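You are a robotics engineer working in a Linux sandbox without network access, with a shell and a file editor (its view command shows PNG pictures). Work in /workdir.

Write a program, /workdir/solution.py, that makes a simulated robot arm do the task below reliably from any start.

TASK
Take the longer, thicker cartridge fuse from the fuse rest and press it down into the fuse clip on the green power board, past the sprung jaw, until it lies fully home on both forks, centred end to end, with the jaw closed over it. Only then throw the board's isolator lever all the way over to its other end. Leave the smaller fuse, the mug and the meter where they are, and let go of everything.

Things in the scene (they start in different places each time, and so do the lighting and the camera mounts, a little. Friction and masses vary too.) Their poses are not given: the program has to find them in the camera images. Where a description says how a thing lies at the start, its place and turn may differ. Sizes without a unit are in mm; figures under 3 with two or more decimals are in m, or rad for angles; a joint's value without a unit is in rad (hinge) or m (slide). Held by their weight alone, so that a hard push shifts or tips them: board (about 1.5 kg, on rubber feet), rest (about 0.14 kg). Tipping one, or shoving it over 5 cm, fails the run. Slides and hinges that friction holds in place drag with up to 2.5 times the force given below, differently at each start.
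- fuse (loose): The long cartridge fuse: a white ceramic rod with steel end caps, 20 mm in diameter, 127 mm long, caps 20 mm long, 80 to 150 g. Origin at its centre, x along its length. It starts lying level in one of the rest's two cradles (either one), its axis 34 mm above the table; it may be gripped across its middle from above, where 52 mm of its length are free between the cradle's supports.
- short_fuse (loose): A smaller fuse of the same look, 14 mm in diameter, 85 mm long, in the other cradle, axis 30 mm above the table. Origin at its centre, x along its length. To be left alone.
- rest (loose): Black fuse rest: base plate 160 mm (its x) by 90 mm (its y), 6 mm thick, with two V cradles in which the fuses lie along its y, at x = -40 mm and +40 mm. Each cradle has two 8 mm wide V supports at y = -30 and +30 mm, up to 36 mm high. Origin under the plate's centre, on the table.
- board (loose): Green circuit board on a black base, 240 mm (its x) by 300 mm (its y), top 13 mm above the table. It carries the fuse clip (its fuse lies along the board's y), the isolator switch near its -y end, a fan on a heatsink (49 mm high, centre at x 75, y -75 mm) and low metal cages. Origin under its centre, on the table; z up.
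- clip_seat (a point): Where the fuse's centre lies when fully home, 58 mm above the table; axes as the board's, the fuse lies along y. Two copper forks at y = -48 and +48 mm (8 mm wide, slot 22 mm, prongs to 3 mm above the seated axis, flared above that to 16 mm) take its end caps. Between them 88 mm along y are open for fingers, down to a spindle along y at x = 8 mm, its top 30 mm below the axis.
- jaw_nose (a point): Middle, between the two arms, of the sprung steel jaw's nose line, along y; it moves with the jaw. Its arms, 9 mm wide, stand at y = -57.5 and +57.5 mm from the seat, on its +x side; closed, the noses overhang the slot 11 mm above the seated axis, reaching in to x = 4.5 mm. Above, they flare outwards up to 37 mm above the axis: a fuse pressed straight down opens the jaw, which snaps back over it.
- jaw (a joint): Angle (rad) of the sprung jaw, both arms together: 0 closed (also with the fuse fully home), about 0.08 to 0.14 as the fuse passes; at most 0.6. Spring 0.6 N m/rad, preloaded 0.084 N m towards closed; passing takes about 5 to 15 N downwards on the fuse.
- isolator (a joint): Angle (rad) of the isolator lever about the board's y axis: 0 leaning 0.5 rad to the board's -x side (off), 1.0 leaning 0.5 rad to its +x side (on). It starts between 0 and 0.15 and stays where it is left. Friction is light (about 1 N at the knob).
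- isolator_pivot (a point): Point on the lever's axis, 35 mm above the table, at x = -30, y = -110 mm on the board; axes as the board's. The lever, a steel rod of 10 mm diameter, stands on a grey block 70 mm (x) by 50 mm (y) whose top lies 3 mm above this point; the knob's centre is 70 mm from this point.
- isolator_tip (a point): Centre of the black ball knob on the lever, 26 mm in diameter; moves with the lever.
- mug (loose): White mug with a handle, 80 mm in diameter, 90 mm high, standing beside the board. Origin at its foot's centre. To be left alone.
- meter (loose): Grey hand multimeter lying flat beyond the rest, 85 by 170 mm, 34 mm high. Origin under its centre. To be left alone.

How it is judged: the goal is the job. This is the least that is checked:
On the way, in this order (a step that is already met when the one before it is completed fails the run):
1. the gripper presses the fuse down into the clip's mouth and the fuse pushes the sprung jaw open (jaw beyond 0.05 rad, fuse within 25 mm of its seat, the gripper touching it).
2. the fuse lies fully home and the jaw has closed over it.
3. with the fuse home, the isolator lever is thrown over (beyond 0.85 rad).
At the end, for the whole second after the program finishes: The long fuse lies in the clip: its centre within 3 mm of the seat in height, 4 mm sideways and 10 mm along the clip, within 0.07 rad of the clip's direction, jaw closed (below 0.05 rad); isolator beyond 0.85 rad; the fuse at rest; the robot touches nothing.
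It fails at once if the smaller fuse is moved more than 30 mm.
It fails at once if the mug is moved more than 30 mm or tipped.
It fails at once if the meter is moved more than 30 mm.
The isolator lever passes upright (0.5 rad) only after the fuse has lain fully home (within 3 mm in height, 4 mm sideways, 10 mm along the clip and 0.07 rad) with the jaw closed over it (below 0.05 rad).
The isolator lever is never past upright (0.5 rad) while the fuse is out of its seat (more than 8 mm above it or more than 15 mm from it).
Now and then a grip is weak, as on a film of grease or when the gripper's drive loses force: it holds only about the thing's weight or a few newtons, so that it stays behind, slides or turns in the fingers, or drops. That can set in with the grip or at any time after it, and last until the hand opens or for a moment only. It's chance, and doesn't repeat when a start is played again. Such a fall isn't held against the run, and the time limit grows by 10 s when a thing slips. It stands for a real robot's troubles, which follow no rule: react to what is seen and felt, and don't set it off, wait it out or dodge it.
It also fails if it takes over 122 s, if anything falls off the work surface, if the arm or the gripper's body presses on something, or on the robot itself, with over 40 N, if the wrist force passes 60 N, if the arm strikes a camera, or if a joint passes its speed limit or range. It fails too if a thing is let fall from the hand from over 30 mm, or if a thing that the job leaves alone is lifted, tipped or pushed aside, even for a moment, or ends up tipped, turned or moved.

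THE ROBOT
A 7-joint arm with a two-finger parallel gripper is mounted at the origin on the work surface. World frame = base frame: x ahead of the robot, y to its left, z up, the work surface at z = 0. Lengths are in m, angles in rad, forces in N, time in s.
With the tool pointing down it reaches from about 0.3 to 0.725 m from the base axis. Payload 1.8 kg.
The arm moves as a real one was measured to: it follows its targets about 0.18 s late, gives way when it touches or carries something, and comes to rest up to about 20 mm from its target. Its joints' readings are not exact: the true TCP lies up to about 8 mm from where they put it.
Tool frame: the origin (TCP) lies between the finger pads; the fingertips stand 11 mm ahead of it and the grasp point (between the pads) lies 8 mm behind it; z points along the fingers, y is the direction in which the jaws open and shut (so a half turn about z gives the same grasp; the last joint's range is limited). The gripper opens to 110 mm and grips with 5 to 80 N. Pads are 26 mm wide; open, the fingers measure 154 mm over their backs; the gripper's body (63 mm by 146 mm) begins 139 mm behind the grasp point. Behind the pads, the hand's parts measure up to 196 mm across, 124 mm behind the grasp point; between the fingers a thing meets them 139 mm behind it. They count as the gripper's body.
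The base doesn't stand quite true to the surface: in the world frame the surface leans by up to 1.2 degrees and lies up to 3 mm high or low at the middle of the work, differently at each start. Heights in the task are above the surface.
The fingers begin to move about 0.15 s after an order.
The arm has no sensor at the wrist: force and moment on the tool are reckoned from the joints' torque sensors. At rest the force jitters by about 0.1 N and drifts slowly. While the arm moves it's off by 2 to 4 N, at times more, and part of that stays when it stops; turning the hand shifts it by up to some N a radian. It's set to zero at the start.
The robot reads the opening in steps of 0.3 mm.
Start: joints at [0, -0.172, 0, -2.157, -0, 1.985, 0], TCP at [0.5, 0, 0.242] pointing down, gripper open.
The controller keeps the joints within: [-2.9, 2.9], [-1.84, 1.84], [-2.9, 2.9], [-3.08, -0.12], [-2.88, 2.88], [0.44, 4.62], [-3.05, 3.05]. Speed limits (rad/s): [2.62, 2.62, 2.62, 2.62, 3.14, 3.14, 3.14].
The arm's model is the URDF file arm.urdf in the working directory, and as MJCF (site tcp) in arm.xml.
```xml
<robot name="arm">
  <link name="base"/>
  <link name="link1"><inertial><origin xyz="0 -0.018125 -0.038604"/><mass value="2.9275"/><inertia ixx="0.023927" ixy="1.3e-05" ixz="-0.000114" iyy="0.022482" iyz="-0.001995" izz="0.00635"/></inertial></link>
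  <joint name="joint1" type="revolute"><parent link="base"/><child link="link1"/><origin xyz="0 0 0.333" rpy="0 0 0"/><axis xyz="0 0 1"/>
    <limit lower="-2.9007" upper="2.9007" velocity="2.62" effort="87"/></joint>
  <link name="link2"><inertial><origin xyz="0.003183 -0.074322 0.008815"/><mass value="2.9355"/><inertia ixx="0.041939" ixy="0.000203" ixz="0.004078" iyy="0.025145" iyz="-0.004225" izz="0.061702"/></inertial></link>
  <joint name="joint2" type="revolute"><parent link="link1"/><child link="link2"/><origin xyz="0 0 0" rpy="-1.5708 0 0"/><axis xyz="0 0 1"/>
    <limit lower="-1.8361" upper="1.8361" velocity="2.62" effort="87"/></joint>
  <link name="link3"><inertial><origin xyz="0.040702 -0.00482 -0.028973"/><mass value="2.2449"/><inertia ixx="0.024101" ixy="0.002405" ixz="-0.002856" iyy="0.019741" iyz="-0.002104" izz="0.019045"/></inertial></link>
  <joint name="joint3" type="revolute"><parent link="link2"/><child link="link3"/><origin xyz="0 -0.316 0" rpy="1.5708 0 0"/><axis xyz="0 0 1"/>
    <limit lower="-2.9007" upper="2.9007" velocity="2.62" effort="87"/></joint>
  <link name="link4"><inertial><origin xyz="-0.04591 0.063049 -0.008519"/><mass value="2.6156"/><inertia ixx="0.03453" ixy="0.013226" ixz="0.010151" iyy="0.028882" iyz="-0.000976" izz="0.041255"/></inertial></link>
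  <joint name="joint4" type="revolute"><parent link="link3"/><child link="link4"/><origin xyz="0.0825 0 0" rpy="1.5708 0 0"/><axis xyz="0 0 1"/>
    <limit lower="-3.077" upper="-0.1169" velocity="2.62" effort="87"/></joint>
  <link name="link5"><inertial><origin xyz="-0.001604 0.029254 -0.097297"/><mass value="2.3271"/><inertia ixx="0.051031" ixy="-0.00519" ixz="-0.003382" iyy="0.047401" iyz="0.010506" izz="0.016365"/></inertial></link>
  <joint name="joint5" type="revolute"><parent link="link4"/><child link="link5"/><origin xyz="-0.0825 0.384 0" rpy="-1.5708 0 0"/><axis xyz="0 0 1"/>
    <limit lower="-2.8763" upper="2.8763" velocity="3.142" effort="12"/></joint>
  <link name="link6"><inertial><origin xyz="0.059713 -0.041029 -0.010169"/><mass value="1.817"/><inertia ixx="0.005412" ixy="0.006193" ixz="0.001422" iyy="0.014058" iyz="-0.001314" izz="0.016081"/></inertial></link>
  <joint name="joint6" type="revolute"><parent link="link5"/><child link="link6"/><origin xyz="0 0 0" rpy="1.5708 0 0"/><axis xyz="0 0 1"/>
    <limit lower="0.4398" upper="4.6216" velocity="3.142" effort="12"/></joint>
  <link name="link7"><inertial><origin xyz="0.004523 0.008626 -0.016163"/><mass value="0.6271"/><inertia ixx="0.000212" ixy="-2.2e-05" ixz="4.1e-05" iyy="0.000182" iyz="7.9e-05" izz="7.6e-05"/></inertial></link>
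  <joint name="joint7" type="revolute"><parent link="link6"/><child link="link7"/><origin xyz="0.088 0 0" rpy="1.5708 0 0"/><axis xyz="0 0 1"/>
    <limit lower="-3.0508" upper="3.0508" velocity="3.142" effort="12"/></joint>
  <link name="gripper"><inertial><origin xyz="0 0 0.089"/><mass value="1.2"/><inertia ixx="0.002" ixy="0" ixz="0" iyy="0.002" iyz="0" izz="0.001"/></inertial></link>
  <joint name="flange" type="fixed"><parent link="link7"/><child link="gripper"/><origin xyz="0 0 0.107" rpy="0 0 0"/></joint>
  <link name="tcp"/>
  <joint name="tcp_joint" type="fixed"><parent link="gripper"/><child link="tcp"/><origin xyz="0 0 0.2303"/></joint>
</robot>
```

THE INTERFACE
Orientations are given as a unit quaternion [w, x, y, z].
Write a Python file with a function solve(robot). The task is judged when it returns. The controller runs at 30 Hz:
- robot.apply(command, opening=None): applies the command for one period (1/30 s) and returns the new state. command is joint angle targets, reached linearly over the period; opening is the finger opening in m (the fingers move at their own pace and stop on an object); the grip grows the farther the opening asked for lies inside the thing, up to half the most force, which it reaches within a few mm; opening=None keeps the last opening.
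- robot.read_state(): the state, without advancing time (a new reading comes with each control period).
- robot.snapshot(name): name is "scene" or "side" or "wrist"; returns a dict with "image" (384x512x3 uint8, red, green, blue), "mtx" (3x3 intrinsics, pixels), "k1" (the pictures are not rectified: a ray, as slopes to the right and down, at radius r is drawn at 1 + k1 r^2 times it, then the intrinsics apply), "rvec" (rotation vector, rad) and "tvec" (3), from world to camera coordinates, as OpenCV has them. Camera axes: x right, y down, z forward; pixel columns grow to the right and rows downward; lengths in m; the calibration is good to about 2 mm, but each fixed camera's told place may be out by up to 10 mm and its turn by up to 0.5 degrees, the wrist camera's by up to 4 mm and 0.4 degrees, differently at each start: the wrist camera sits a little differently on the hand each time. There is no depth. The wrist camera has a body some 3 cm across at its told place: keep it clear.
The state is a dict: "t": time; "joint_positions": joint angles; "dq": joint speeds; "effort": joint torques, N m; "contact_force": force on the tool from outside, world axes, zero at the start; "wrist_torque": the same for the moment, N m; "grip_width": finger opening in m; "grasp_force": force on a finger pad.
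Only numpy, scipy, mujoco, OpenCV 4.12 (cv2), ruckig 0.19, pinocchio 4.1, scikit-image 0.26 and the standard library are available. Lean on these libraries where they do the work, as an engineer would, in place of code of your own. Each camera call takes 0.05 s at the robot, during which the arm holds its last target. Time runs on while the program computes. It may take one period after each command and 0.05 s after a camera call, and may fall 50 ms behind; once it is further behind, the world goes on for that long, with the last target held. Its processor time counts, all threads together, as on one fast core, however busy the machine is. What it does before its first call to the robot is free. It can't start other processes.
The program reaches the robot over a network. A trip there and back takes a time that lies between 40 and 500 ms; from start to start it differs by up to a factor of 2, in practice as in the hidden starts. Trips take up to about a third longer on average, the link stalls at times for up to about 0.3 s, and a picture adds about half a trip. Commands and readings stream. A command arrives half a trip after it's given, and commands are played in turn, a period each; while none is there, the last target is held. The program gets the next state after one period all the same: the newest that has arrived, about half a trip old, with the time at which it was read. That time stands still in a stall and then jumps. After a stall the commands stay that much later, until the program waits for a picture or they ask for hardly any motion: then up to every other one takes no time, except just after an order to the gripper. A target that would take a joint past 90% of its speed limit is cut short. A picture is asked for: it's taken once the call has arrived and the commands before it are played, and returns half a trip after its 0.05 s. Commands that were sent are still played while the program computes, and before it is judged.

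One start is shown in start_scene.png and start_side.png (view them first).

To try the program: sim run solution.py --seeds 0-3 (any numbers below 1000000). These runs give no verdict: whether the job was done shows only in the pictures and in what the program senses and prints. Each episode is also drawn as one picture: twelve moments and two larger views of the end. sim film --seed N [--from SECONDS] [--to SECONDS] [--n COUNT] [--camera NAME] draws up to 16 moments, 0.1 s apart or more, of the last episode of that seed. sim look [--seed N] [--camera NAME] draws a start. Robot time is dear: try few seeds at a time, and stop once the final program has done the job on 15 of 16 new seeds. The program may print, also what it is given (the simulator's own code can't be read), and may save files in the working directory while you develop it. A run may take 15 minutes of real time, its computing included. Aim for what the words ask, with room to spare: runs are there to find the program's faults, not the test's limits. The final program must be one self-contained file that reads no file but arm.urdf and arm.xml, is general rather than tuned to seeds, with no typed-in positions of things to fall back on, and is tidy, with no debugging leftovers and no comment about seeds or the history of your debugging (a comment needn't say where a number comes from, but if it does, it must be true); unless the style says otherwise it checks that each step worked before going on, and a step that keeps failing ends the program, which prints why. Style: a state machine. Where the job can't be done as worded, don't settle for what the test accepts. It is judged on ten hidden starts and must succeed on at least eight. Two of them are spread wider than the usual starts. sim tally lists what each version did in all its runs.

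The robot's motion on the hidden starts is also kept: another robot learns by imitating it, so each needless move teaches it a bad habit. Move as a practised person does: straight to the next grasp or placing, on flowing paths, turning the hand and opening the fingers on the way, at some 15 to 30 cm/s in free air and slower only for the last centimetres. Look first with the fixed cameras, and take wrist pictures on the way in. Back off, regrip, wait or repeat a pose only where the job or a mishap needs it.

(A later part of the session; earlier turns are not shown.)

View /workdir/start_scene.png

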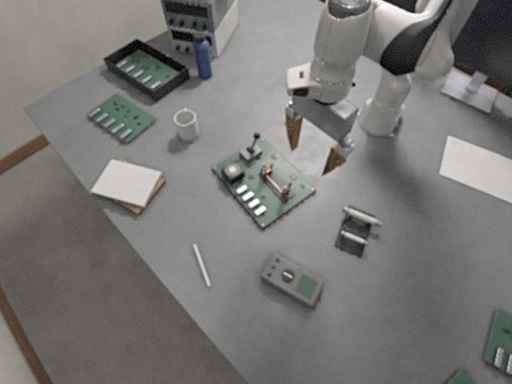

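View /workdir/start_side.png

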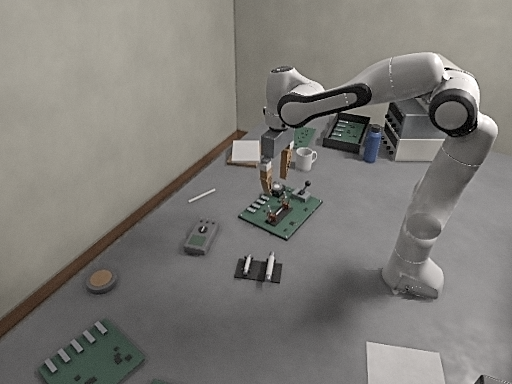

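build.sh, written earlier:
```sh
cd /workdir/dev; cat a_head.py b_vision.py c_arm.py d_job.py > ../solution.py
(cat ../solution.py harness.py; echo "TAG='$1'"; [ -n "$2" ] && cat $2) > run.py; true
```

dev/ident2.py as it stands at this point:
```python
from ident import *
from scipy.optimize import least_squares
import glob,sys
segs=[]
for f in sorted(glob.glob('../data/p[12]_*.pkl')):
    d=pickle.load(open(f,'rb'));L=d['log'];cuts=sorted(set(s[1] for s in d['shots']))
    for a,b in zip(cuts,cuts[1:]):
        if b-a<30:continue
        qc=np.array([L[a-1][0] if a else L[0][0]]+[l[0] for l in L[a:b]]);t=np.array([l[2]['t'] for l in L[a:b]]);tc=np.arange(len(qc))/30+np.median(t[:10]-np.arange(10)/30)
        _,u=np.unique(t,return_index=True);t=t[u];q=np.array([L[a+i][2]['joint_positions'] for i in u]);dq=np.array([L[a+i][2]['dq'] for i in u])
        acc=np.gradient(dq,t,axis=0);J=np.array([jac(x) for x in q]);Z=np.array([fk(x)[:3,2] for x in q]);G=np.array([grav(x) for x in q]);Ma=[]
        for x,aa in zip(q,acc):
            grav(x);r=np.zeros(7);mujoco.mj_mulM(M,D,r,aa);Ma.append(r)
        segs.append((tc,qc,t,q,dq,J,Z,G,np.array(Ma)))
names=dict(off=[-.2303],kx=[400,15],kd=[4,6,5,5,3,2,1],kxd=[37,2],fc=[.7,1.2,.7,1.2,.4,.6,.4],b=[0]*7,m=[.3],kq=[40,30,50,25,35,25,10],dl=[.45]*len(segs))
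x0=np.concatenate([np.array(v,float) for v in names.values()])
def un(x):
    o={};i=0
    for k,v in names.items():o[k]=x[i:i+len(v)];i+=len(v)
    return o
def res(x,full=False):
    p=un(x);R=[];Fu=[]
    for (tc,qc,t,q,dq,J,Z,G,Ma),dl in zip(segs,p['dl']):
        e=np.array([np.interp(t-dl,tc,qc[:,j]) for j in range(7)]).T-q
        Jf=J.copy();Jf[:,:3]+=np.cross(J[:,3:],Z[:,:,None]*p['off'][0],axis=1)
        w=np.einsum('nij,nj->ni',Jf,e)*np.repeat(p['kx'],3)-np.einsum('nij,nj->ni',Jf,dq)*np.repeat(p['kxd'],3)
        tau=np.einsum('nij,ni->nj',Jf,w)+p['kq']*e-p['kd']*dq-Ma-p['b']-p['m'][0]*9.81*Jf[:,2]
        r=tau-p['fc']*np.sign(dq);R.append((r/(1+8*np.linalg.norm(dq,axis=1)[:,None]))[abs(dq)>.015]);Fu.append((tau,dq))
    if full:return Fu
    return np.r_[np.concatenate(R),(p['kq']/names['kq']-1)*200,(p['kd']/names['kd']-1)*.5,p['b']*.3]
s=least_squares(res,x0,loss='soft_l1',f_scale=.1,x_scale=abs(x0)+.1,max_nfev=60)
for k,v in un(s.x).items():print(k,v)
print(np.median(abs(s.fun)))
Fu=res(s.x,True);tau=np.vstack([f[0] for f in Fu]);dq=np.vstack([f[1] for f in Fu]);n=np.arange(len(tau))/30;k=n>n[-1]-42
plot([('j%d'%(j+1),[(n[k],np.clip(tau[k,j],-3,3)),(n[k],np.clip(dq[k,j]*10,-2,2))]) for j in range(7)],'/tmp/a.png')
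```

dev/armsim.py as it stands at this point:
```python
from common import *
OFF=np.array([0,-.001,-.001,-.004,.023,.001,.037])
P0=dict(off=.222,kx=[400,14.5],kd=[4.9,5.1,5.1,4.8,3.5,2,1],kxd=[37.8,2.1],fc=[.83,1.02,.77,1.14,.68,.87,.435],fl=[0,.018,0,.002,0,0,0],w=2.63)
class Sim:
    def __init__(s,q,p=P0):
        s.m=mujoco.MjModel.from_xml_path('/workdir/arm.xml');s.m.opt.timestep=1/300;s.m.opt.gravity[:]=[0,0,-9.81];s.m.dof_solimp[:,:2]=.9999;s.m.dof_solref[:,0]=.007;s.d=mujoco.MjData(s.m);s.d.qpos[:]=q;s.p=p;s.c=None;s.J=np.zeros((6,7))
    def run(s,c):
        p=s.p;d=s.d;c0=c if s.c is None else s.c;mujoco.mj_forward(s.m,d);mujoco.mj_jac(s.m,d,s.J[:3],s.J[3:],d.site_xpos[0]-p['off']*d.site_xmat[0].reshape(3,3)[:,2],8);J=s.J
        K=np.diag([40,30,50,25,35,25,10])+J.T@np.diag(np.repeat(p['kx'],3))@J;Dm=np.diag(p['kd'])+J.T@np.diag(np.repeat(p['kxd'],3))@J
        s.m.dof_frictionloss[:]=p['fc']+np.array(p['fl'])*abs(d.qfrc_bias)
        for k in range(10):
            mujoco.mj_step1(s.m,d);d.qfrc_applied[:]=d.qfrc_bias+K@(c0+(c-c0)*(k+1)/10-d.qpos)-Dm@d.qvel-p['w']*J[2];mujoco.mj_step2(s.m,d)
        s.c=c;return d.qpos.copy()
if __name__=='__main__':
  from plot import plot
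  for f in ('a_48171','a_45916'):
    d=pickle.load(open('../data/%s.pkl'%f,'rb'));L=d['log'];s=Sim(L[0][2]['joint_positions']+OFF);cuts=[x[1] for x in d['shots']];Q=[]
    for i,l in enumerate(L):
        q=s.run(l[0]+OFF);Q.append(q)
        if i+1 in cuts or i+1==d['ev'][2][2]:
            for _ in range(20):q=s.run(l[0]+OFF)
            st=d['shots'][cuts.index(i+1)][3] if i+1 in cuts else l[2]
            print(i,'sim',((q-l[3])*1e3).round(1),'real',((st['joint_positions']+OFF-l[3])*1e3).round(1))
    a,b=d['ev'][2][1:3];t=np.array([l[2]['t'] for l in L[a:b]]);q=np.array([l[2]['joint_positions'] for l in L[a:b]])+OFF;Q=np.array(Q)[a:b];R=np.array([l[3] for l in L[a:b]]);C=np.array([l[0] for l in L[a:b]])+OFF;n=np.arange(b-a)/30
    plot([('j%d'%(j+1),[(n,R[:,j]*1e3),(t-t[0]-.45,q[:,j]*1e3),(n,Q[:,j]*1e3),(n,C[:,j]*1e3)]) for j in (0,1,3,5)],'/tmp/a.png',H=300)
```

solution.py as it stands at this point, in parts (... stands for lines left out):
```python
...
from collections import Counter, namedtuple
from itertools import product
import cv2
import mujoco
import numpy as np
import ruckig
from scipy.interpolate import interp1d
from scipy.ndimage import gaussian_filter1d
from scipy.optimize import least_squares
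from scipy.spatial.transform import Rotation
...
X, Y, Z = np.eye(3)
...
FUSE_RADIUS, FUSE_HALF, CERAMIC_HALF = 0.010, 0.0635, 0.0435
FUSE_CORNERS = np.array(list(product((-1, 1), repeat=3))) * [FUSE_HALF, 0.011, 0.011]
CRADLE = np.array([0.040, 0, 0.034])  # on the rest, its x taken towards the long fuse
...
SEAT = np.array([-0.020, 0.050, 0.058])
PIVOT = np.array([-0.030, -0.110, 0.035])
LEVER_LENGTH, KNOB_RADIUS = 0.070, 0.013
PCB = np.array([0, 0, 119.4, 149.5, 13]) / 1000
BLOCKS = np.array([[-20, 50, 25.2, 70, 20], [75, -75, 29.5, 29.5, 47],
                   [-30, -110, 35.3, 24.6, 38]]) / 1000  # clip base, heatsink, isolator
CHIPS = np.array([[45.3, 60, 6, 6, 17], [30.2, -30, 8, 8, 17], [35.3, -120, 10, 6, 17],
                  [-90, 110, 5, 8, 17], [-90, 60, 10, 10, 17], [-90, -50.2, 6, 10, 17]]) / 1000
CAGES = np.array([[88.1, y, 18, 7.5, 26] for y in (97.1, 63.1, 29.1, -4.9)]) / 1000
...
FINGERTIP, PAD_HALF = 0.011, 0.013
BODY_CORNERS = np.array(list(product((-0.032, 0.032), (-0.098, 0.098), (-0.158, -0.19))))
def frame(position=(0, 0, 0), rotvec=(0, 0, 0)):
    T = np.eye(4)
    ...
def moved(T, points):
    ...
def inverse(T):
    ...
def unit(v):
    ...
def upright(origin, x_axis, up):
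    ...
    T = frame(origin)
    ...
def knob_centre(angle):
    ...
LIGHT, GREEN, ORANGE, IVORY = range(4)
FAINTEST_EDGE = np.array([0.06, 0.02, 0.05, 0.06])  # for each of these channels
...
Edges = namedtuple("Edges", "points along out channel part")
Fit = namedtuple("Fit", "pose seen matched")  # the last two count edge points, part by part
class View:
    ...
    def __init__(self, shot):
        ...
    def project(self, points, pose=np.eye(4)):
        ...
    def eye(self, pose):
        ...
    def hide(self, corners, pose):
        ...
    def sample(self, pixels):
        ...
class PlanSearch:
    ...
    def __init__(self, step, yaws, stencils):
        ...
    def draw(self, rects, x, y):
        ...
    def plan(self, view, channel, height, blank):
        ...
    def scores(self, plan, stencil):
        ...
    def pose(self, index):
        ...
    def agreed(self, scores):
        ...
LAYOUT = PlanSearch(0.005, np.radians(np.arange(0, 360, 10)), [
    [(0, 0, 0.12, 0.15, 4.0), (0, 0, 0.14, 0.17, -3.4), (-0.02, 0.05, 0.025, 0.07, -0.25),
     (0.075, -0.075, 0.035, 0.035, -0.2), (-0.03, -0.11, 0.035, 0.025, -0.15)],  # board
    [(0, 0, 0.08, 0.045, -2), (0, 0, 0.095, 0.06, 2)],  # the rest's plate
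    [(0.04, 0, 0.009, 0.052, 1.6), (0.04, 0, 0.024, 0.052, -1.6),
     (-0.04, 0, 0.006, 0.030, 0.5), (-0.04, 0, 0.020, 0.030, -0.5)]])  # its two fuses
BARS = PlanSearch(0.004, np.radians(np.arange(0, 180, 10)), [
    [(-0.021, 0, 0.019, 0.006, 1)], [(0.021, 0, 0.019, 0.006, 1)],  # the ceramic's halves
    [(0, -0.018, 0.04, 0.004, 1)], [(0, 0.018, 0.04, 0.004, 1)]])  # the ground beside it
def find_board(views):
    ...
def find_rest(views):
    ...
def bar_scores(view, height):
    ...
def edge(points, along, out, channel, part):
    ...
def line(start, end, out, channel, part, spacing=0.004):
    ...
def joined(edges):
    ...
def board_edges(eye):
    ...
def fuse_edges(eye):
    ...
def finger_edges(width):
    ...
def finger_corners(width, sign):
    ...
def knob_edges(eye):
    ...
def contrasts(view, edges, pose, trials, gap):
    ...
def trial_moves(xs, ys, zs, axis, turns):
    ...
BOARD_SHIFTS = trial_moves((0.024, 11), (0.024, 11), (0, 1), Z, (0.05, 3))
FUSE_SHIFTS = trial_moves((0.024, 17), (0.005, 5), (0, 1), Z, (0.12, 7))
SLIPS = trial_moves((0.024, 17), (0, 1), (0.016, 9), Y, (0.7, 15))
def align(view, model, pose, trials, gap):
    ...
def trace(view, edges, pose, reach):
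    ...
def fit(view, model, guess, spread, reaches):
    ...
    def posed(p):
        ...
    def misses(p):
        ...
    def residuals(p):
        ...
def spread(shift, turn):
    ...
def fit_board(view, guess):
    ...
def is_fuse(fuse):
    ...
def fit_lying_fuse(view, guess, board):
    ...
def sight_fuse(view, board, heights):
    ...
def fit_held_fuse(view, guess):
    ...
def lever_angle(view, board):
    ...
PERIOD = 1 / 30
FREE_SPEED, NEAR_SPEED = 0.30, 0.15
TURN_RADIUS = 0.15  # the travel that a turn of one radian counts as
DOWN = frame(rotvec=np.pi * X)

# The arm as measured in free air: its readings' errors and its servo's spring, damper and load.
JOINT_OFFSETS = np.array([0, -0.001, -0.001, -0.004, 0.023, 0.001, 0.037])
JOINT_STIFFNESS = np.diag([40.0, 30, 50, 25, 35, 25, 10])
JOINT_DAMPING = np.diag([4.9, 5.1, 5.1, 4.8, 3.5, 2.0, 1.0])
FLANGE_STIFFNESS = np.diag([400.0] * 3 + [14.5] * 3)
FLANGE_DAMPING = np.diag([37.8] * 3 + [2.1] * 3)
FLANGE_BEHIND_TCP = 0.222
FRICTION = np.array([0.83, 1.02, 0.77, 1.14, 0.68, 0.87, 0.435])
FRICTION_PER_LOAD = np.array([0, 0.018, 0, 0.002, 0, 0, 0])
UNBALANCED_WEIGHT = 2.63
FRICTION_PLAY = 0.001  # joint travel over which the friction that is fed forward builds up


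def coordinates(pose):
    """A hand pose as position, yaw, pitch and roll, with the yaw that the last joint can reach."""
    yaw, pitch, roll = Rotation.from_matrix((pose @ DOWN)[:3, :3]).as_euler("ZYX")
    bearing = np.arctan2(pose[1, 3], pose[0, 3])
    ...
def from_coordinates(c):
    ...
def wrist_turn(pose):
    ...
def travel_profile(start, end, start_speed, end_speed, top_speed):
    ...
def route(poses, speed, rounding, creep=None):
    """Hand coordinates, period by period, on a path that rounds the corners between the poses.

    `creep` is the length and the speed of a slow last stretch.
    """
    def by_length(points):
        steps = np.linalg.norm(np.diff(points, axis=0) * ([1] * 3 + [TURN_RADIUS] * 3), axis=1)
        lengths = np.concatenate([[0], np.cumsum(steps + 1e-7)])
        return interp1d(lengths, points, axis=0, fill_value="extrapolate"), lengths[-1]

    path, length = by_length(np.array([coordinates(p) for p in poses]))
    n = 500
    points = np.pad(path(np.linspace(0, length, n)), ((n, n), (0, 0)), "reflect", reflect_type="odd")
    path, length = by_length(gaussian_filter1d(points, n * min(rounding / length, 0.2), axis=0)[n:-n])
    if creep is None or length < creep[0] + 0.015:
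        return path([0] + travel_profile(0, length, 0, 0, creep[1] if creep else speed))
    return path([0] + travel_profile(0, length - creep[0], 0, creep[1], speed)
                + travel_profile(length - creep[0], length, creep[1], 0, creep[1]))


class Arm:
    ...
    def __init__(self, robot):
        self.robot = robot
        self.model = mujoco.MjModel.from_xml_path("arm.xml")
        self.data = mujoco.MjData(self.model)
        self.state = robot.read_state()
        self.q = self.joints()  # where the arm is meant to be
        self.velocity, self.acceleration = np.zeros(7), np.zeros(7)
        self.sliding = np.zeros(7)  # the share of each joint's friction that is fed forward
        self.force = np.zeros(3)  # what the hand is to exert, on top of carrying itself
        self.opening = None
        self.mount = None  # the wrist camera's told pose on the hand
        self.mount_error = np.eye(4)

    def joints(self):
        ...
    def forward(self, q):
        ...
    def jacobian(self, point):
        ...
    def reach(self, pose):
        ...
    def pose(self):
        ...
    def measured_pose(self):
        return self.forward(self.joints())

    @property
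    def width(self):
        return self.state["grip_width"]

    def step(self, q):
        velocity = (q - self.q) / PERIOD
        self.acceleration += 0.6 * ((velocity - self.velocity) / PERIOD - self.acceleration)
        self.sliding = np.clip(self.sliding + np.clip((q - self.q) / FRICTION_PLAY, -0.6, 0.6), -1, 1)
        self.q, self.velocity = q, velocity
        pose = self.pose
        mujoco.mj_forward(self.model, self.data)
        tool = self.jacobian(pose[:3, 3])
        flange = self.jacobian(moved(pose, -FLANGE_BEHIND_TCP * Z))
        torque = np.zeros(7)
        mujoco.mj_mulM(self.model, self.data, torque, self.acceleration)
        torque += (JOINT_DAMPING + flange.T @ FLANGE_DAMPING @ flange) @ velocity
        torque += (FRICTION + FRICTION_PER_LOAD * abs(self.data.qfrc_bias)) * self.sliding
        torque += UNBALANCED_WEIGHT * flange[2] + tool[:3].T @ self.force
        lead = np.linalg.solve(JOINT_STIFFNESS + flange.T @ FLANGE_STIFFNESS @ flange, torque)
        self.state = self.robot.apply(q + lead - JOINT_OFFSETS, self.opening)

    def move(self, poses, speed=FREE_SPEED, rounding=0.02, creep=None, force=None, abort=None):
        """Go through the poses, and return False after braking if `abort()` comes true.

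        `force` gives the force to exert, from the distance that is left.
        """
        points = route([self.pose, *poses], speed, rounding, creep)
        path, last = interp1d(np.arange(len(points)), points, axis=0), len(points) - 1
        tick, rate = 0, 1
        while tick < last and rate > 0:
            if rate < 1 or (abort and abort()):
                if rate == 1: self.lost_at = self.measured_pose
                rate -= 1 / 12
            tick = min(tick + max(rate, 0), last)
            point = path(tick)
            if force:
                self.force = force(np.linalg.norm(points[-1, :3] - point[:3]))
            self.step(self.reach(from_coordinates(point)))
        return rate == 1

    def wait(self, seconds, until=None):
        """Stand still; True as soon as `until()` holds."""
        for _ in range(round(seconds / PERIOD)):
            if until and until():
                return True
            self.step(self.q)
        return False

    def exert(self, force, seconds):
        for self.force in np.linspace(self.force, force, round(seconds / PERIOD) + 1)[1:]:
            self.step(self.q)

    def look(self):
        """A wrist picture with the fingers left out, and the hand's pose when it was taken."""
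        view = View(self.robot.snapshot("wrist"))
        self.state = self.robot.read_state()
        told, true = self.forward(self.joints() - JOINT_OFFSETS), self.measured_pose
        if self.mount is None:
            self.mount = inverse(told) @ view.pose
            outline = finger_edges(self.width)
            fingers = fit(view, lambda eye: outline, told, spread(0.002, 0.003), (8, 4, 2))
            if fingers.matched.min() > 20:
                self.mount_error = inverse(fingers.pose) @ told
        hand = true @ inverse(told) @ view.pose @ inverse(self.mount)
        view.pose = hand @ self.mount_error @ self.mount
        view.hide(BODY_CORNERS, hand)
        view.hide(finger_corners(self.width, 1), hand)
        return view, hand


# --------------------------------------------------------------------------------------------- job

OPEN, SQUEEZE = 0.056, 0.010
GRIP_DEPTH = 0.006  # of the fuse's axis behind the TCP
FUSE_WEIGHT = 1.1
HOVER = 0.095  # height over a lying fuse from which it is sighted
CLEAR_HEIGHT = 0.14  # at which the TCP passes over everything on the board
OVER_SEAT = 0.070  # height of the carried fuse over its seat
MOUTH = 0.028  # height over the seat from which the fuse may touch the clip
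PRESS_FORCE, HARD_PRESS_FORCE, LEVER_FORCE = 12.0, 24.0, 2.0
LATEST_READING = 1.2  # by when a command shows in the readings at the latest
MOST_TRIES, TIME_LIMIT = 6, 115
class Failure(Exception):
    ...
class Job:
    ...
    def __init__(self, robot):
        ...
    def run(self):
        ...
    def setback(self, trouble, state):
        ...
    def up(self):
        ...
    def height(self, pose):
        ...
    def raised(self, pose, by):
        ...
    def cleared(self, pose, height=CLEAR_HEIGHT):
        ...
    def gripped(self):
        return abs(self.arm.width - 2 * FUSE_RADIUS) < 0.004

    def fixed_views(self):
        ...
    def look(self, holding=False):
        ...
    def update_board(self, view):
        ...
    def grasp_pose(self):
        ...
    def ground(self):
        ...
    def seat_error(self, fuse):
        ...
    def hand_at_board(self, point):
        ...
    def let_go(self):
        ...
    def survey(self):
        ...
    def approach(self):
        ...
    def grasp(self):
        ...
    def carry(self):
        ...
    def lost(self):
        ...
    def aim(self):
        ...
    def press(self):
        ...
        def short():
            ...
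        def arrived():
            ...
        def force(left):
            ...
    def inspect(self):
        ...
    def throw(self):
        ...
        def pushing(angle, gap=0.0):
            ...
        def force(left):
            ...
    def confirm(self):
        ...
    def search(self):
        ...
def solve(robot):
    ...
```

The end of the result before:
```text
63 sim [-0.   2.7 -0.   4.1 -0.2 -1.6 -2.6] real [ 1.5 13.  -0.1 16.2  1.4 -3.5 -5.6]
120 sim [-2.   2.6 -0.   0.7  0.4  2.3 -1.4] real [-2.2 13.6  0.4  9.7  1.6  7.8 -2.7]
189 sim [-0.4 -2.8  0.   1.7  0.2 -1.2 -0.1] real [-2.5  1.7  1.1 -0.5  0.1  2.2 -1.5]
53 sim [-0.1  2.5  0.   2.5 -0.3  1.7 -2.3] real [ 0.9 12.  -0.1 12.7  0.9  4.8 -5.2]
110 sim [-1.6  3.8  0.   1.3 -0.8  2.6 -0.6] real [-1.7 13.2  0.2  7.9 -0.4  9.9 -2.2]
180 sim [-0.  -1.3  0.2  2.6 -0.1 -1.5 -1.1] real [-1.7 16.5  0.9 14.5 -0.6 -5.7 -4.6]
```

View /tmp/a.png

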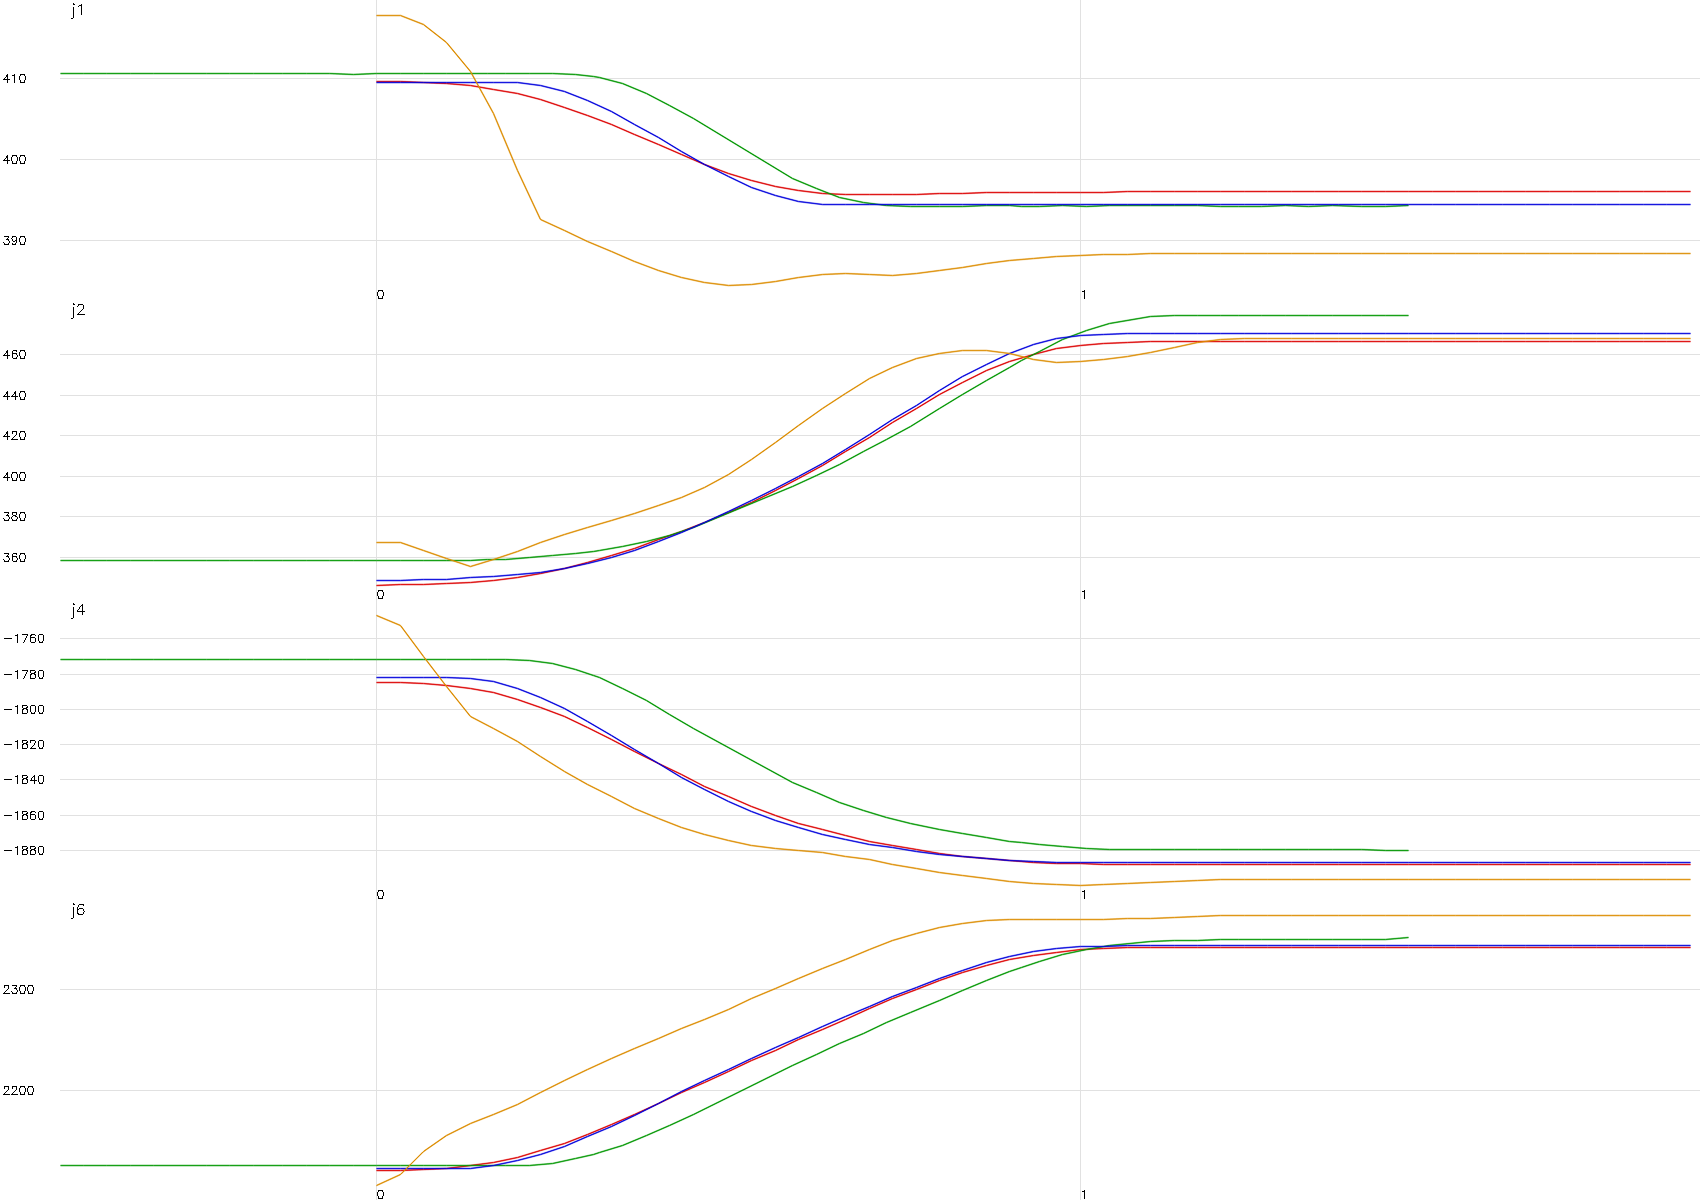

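```bash
cd /workdir/dev; cat > ident5.py <<'E'
from armsim import *
import glob,sys
from multiprocessing import Pool
runs=[]
for f in sorted(glob.glob('../data/p[12]_*.pkl')+glob.glob('../data/[a-e]_*.pkl')):
    d=pickle.load(open(f,'rb'));L=d['log'];C=np.array([l[0] for l in L])+OFF;obs={s[1]:s[3]['joint_positions']+OFF for s in d['shots'] if s[1]>0 and s[0]=='wrist'}
    if 'ev' in d:
        e=d['ev'][2]
        if e[0]!='grasp':continue
        obs={k:v for k,v in obs.items() if k<e[2]};obs[e[2]-6]=L[e[2]-6][2]['joint_positions']+OFF;C=C[:e[2]-6]
    else:
        for i in range(28,len(C)):
            if abs(C[i-28:i+1]-C[i]).max()<1e-6 and (i+1==len(C) or abs(C[i+1]-C[i]).max()>1e-9):obs.setdefault(i+1,L[i][2]['joint_positions']+OFF)
    runs.append((f,L[0][2]['joint_positions']+OFF,C,obs))
P0.update(b=[0]*7,ks=[1.,1.],arm=[0.]*3)
keys=dict(off=[.01],kx=[30,1.5],kd=[.5]*4+[.3,.2,.1],kxd=[4,.3],fc=[.3]*7,fl=[.01]*4+[.001,.02,.001],w=[.5],b=[.3]*7)
sg=np.concatenate(list(keys.values()))
def un(x):
    p=dict(P0);i=0
    for k,v in keys.items():p[k]=np.array(P0[k])+(x[i:i+len(v)]*v if len(v)>1 else x[i]*v[0]);i+=len(v)
    return p
def sim(x):
    p=un(x);R=[]
    for f,q0,C,obs in runs:
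        s=Sim(q0,p);k=0
        for i,c in enumerate(C):
            s.run(c)
            if i+1 in obs:
                for _ in range(10):q=s.run(c)
                J=np.zeros((6,7));mujoco.mj_jacSite(s.m,s.d,J[:3],J[3:],0);e=obs[i+1]-q;R.append(np.r_[e/.002,J[:3]@e/.0007]);s.d.qpos[:]=obs[i+1];s.d.qvel[:]=0
    return np.array(R)
if __name__=='__main__':
  x=np.zeros(len(sg))
  with Pool(4) as pl:
    for it in range(4):
        o=pl.map(sim,[x]+[x+.1*e for e in np.eye(len(x))]);r=o[0].ravel();J=np.array([(a.ravel()-r)/.1 for a in o[1:]]).T;w=1/np.sqrt(1+(r/2)**2)
        print(it,np.sqrt((o[0]**2).mean(0)));x=x-np.linalg.solve(J.T@(w[:,None]*J)+np.eye(len(x)),J.T@(w*r)+x)
  for k,v in un(x).items():print(k,v)
  R=sim(x);i=0
  for f,_,_,obs in runs:
    for k in sorted(obs):print(f[8:],k,(R[i,:7]*2).round(1),(R[i,7:]*.7).round(1));i+=1
E
sed -i "s/-p\['w'\]\*J\[2\]/-p['w']*J[2]-p.get('b',0)/" armsim.py; export OMP_NUM_THREADS=1 OPENBLAS_NUM_THREADS=1; time python ident5.py
```

```text
0 [0.5132 4.1702 0.4977 3.8198 0.2371 1.6982 0.6624 2.882  1.6727 2.3212]
1 [0.4922 0.4015 0.4068 0.3958 0.1093 0.797  0.2805 0.673  0.437  0.49  ]
2 [0.4897 0.3157 0.4168 0.3018 0.1206 0.7744 0.2762 0.6781 0.387  0.4506]
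3 [0.4862 0.3172 0.4216 0.3029 0.1226 0.7739 0.2761 0.6791 0.3727 0.4503]
off 0.22294052817405316
kx [386.8024  15.2942]
kd [5.2053 5.8111 5.1427 5.6128 3.4896 1.9714 0.9929]
kxd [37.142   1.9984]
fc [0.7322 0.9626 0.7219 0.9704 0.723  0.8196 0.4644]
fl [-0.0008  0.0083  0.001   0.0003  0.     -0.0003 -0.    ]
w 2.937712525417905
b [-0.0047 -0.2544 -0.0206 -0.3575 -0.0547 -0.09    0.0385]
ks [1.0, 1.0]
arm [0.0, 0.0, 0.0]
a_45916.pkl 54 [ 0.4 -0.7 -0.1 -0.4 -0.3  0.6 -0.3] [0.1 0.2 0.4]
a_45916.pkl 105 [ 0.4 -0.2  0.1 -0.2 -1.   1.4  0.6] [0.3 0.2 0.2]
a_48171.pkl 64 [ 1.  -0.  -0.1 -0.8  0.6  1.1 -0.2] [-0.3  0.7 -0.3]
a_48171.pkl 115 [ 0.3  0.6  0.4  0.5 -0.3 -0.8  0.4] [-0.4  0.3 -0.3]
p1_4458.pkl 69 [-0.   0.   0.7  0.8  0.  -0.4  0.4] [0.1 0.4 0.3]
p1_4458.pkl 84 [ 0.  -0.   0.   0.  -0.  -0.  -0.3] [-0.  0.  0.]
p1_4458.pkl 144 [-0.  -0.9 -0.  -0.9  0.   0.6 -0. ] [-0.1 -0.1  0.1]
p1_4458.pkl 246 [-1.8 -0.5  1.  -0.6 -0.  -0.8 -0.6] [-0.6 -0.3 -0.1]
p1_4458.pkl 486 [-0.9  0.5  0.5  0.5  0.  -2.3  0. ] [-0.7 -0.  -0.3]
p1_4458.pkl 558 [ 2.2  1.3 -2.3  1.  -0.  -1.3  1.5] [-0.3 -0.  -0.4]
p1_4733.pkl 69 [ 0.4  0.2 -0.1  0.4 -0.   0.4  0.1] [0.2 0.3 0.1]
p1_4733.pkl 84 [ 0.   0.  -0.  -0.   0.   0.  -0.1] [-0.  0. -0.]
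p1_4733.pkl 144 [-0.   0.1 -0.   0.3 -0.   0.6 -0.1] [0.3 0.1 0.1]
p1_4733.pkl 246 [ 1.  -1.1 -0.7 -0.5  0.  -2.4 -0.1] [-0.9  0.2  0.2]
p1_4733.pkl 486 [-0.3  0.7  0.1  0.  -0.  -1.8  0.1] [-0.7 -0.  -0.5]
p1_4733.pkl 558 [-0.4  0.7 -0.3  0.2 -0.  -1.1 -1.4] [-0.5 -0.2 -0.4]
p1_4978.pkl 69 [-0.3 -0.5  0.3 -0.1  0.   1.5 -0.2] [0.5 0.2 0.4]
p1_4978.pkl 84 [-0.  -0.   0.   0.   0.  -0.  -0.1] [0. 0. 0.]
p1_4978.pkl 144 [ 0.  -0.4  0.  -0.4 -0.   2.   0. ] [0.5 0.2 0.2]
p1_4978.pkl 246 [ 0.4  0.1 -0.8 -1.5  0.   3.5 -0.3] [ 0.4 -0.3 -0.4]
p1_4978.pkl 486 [-0.4  0.7  0.3 -0.1 -0.  -2.3  0. ] [-1.  -0.  -0.6]
p1_4978.pkl 558 [ 3.9  0.4 -3.5  1.2 -0.  -1.7  1.8] [0.  0.2 0.2]
p1_5201.pkl 69 [-0.  -0.3  0.9  0.8  0.   1.3  0.4] [0.6 0.8 0.6]
p1_5201.pkl 84 [ 0.  -0.   0.  -0.  -0.   0.  -0.1] [0. 0. 0.]
p1_5201.pkl 144 [ 0.  -1.3 -0.  -1.2 -0.   2.5  0. ] [0.4 0.2 0.4]
p1_5201.pkl 246 [-1.1 -0.5  0.5 -0.7  0.  -0.6 -0.3] [-0.5 -0.3 -0. ]
p1_5201.pkl 486 [-0.7  0.3  0.4  0.1  0.  -2.   0.1] [-0.7 -0.  -0.3]
p1_5201.pkl 558 [-0.1  0.7 -0.4  0.4  0.  -1.2 -0.8] [-0.4 -0.1 -0.3]
p2_4996.pkl 69 [-0.1  0.3  0.9  0.4  0.  -0.1  0.3] [-0.1  0.3  0. ]
p2_4996.pkl 459 [ 1.1  0.3 -0.6  0.6 -0.6 -0.5  0.7] [0.  0.2 0.1]
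p2_4996.pkl 528 [-1.5  0.5  1.3  0.1 -0.1  0.3 -0.2] [ 0.  -0.1 -0.3]
p2_4996.pkl 597 [-0.6 -0.4 -0.  -0.3  0.5 -0.5 -0.5] [-0.3 -0.2  0.1]
p2_4996.pkl 666 [-0.9 -1.8  0.6 -0.6  0.2  2.9 -0.2] [ 0.9 -0.2  0.9]
p2_4996.pkl 735 [-0.2  0.6  0.   0.2 -0.   0.4 -0.3] [ 0.1 -0.2 -0.3]
p2_4996.pkl 819 [-0.4  0.2  0.1 -0.2 -0.   3.4 -0.1] [ 1.1 -0.2  0.1]
p2_4996.pkl 1209 [-0.8  0.6  0.6  0.9  0.2 -1.5 -0.5] [-0.2 -0.1 -0.1]

real	1m37.478s
user	6m4.370s
sys	0m0.440s
```

```bash
cd /workdir/dev; python - <<'E'
import re
s=open('c_arm.py').read()
a=s.index("JOINT_DAMPING =");b=s.index("FRICTION_PLAY")
s=s[:a]+'''JOINT_DAMPING = np.diag([5.2, 5.8, 5.1, 5.6, 3.5, 2.0, 1.0])
FLANGE_STIFFNESS = np.diag([387.0] * 3 + [15.3] * 3)
FLANGE_DAMPING = np.diag([37.0] * 3 + [2.0] * 3)
FLANGE_BEHIND_TCP = 0.223
FRICTION = np.array([0.73, 0.96, 0.72, 0.97, 0.72, 0.82, 0.46])
FRICTION_PER_LOAD = np.array([0, 0.0083, 0, 0, 0, 0, 0])
UNBALANCED_WEIGHT = 2.94
UNBALANCED_TORQUE = np.array([0, -0.254, -0.02, -0.357, -0.055, -0.09, 0.038])
'''+s[b:]
a=s.index("    def step(self, q):");b=s.index("        pose = self.pose\n        mujoco.mj_forward")
s=s[:a]+'''    def step(self, upcoming):
        """One control period. It runs a period behind the plan, to know the motion on both sides."""
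        q, before = self.q, self.q_before
        self.q, self.q_before = upcoming, q
        velocity = (upcoming - before) / (2 * PERIOD)
        acceleration = (upcoming - 2 * q + before) / PERIOD ** 2
        self.sliding = np.clip(self.sliding + np.clip((upcoming - q) / FRICTION_PLAY, -0.6, 0.6), -1, 1)
'''+s[b:]
s=s.replace("        pose = self.pose\n        mujoco.mj_forward","        pose = self.forward(q)\n        mujoco.mj_forward").replace("torque, self.acceleration)","torque, acceleration)")
s=s.replace("        self.q = self.joints()  # where the arm is meant to be\n        self.velocity, self.acceleration = np.zeros(7), np.zeros(7)\n","        self.q = self.q_before = self.joints()  # where the arm is meant to be\n")
s=s.replace("torque += UNBALANCED_WEIGHT * flange[2] +","torque += UNBALANCED_TORQUE + UNBALANCED_WEIGHT * flange[2] +")
s=s.replace("        return rate == 1\n","        self.step(self.q)\n        self.step(self.q)\n        return rate == 1\n")
s=s.replace('''    path, length = by_length(gaussian_filter1d(points, n * min(rounding / length, 0.2), axis=0)[n:-n])
''','''    path, length = by_length(gaussian_filter1d(points, n * min(rounding / length, 0.2), axis=0)[n:-n])
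''')
open('c_arm.py','w').write(s)
s=open('armsim.py').read()
s=re.sub(r"P0=dict.*","P0=dict(off=.223,kx=[387,15.3],kd=[5.2,5.8,5.1,5.6,3.5,2,1],kxd=[37,2],fc=[.73,.96,.72,.97,.72,.82,.46],fl=[0,.0083,0,0,0,0,0],w=2.94,b=np.array([0, -0.254, -0.02, -0.357, -0.055, -0.09, 0.038]))",s,count=1)
open('armsim.py','w').write(s)
s=open('d_job.py').read()
s=s.replace("abs(self.arm.width - 2 * FUSE_RADIUS) < 0.004","0.013 < self.arm.width < 0.023").replace("OPEN, SQUEEZE = 0.056, 0.010","OPEN, SQUEEZE = 0.056, 0.008")
open('d_job.py','w').write(s)
E
sh build.sh b; cat > t_arm.py <<'E'
import os,sys;sys.path.insert(0,'/workdir/dev');from armsim import Sim,OFF;os.chdir('/workdir');exec(open('solution.py').read());np.set_printoptions(precision=1,suppress=True,linewidth=200)
class R:
    def __init__(s):s.s=Sim(np.array([0,-.1675,0,-2.156,0,1.985,0])+OFF);s.E=[];s.C=[]
    def read_state(s):return dict(joint_positions=s.s.d.qpos-OFF)
    def apply(s,c,o):s.s.run(c+OFF);s.C.append(c);s.E.append(np.linalg.norm((a.forward(s.s.d.qpos.copy())-a.forward(a.q_before))[:3,3]));return s.read_state()
P=lambda x,y,z,yaw:frame((x,y,z),yaw*Z)@DOWN
for fx,fy,fa,cx,cy in ((.6,.3,1.7,.48,-.05),(.4,.26,1,.62,-.1),(.5,.2,2.2,.55,-.15)):
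  r=R();a=Arm(r)
  def m(*k,**kw):
    r.E=[];r.C=[];a.move(*k,**kw)
    for _ in range(10):r.s.run(r.C[-1]+OFF)
    a.state=r.read_state();print('T %.1f'%(len(r.E)/30),'max %.1f'%(max(r.E)*1e3),(a.measured_pose-a.pose)[:3,3]*1e3,(a.joints()-a.q)*1e3,'cmd speed',abs(np.diff(r.C,axis=0)).max()*30)
  m([P(fx,fy,.13,fa)]);m([P(fx+.008,fy-.005,.08,fa+.03),P(fx+.008,fy-.005,.03,fa+.03)],.15,.012);m([P(fx,fy,.122,fa),P(cx,cy,.122,1.5)],rounding=.03);m([P(cx+.002,cy-.002,.092,1.5),P(cx+.002,cy-.002,.052,1.5)],.15,.008,(.028,.045));print()
E
python t_arm.py
cat > replay.py <<'E'
import os,pickle,time,sys;os.chdir('/workdir');exec(open('solution.py').read());np.set_printoptions(precision=1,suppress=True,linewidth=200)
class R:
    def read_state(s):return s.st
    def snapshot(s,n):return s.x
def job(f):
    d=pickle.load(open(f,'rb'));r=R();r.st=d['shots'][0][3];j=Job(r);j.arm.mount=d['mount'];j.arm.mount_error=d['mount_error'];return d,j
def at(d,j,k):
    "set up for the first picture of event k"
    for n,v in d['ev'][k-1][4].items():setattr(j,n,v)
    s=d['shots'][d['ev'][k-1][3]];j.robot.x=s[2];j.robot.st=s[3];return s[2]['image']
def draw(v,img,model,T,sc=3):
    im=cv2.resize(img[...,::-1],None,fx=sc,fy=sc,interpolation=2);e=model(v.eye(T));px,n,s,f=trace(v,e,T,2)
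    for u,a,b in zip(v.project(e.points,T),s,f):cv2.circle(im,tuple((((u+.5)*sc-.5)*16).astype(int)),20,(255,0,0) if b else (0,0,255) if a else (0,255,255),-1,16,4)
    return im
E
cat > t_held.py <<'E'
exec(open('replay.py').read());ims=[]
for f in ('a_48171','a_45916'):
    d,j=job('data/%s.pkl'%f);img=at(d,j,4);v,h=j.look(True);F=fit(v,fuse_edges,h@j.held,spread((0.003, 5e-4, 0.003), (1e-3, 0.02, 0.005)), (5, 3, 2));H=inverse(h)@F.pose
    print(j.held[:3,3]*1e3,H[:3,3]*1e3,H[:3,0]*1e3,F.seen,F.matched);ims.append(draw(v,img,fuse_edges,F.pose,5)[600:1750,800:1450])
cv2.imwrite('/tmp/a.png',np.hstack(ims))
E
python t_held.py
```

View /tmp/a.png

```text
T 2.1 max 0.9 [-0.  0. -0.] [ 0.  0.  0.  0. -0.  0.  0.] cmd speed 0.9657485962014212
T 1.2 max 1.0 [ 0.1 -0.2 -0. ] [-0.2  0.   0.  -0.  -0.4  0.   0. ] cmd speed 0.6355786127845819
T 2.2 max 1.9 [-0.  -0.1  0. ] [-0.  -0.  -0.  -0.  -0.4 -0.   0.1] cmd speed 2.2406170514836488
T 1.5 max 0.5 [-0.  -0.1 -0. ] [-0.   0.  -0.  -0.  -0.6  0.   0.3] cmd speed 0.4818471139755236

T 1.8 max 1.0 [-0.3 -0.2 -0.2] [ 0.  -0.8  0.  -1.5 -0.   0.8  0. ] cmd speed 0.531358333936125
T 1.2 max 0.8 [ 0.  -0.1 -0. ] [-0.1 -0.  -0.  -0.1 -0.3  0.1  0.1] cmd speed 0.3992932380948888
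T 2.4 max 1.5 [-0.  -0.3 -0. ] [ 0.1  0.  -0.1  0.  -1.3 -0.   0.5] cmd speed 1.8562889913573333
T 1.5 max 0.6 [-0.1 -0.3 -0. ] [ 0.1  0.  -0.1 -0.  -1.5  0.   0.6] cmd speed 0.6311534134668939

T 2.1 max 0.7 [ 0.1 -0.2 -0. ] [ 0.   0.1  0.   0.  -1.1  0.   0.5] cmd speed 1.4432206103347611
T 1.2 max 0.8 [ 0.1 -0.3 -0. ] [-0.2  0.  -0.  -0.1 -1.4  0.1  0.5] cmd speed 0.3529504945516404
T 2.2 max 1.4 [-0.1 -0.3 -0. ] [ 0.1  0.  -0.1  0.  -1.2 -0.   0.5] cmd speed 1.1192015044657517
T 1.5 max 0.6 [-0.1 -0.3 -0. ] [ 0.1  0.  -0.1 -0.  -1.4  0.   0.6] cmd speed 0.6402868148583263

[ -0.2   0.  -10.6] [  0.4  -0.2 -11.2] [1000.    -2.     2.3] [23.  6.  1. 11.] [13.  6.  1. 11.]
[ -2.    0.  -10.2] [-1.  -0.3 -9.1] [1000.    -1.1   -0.4] [23.  6.  0. 11.] [14.  6.  0. 11.]
```

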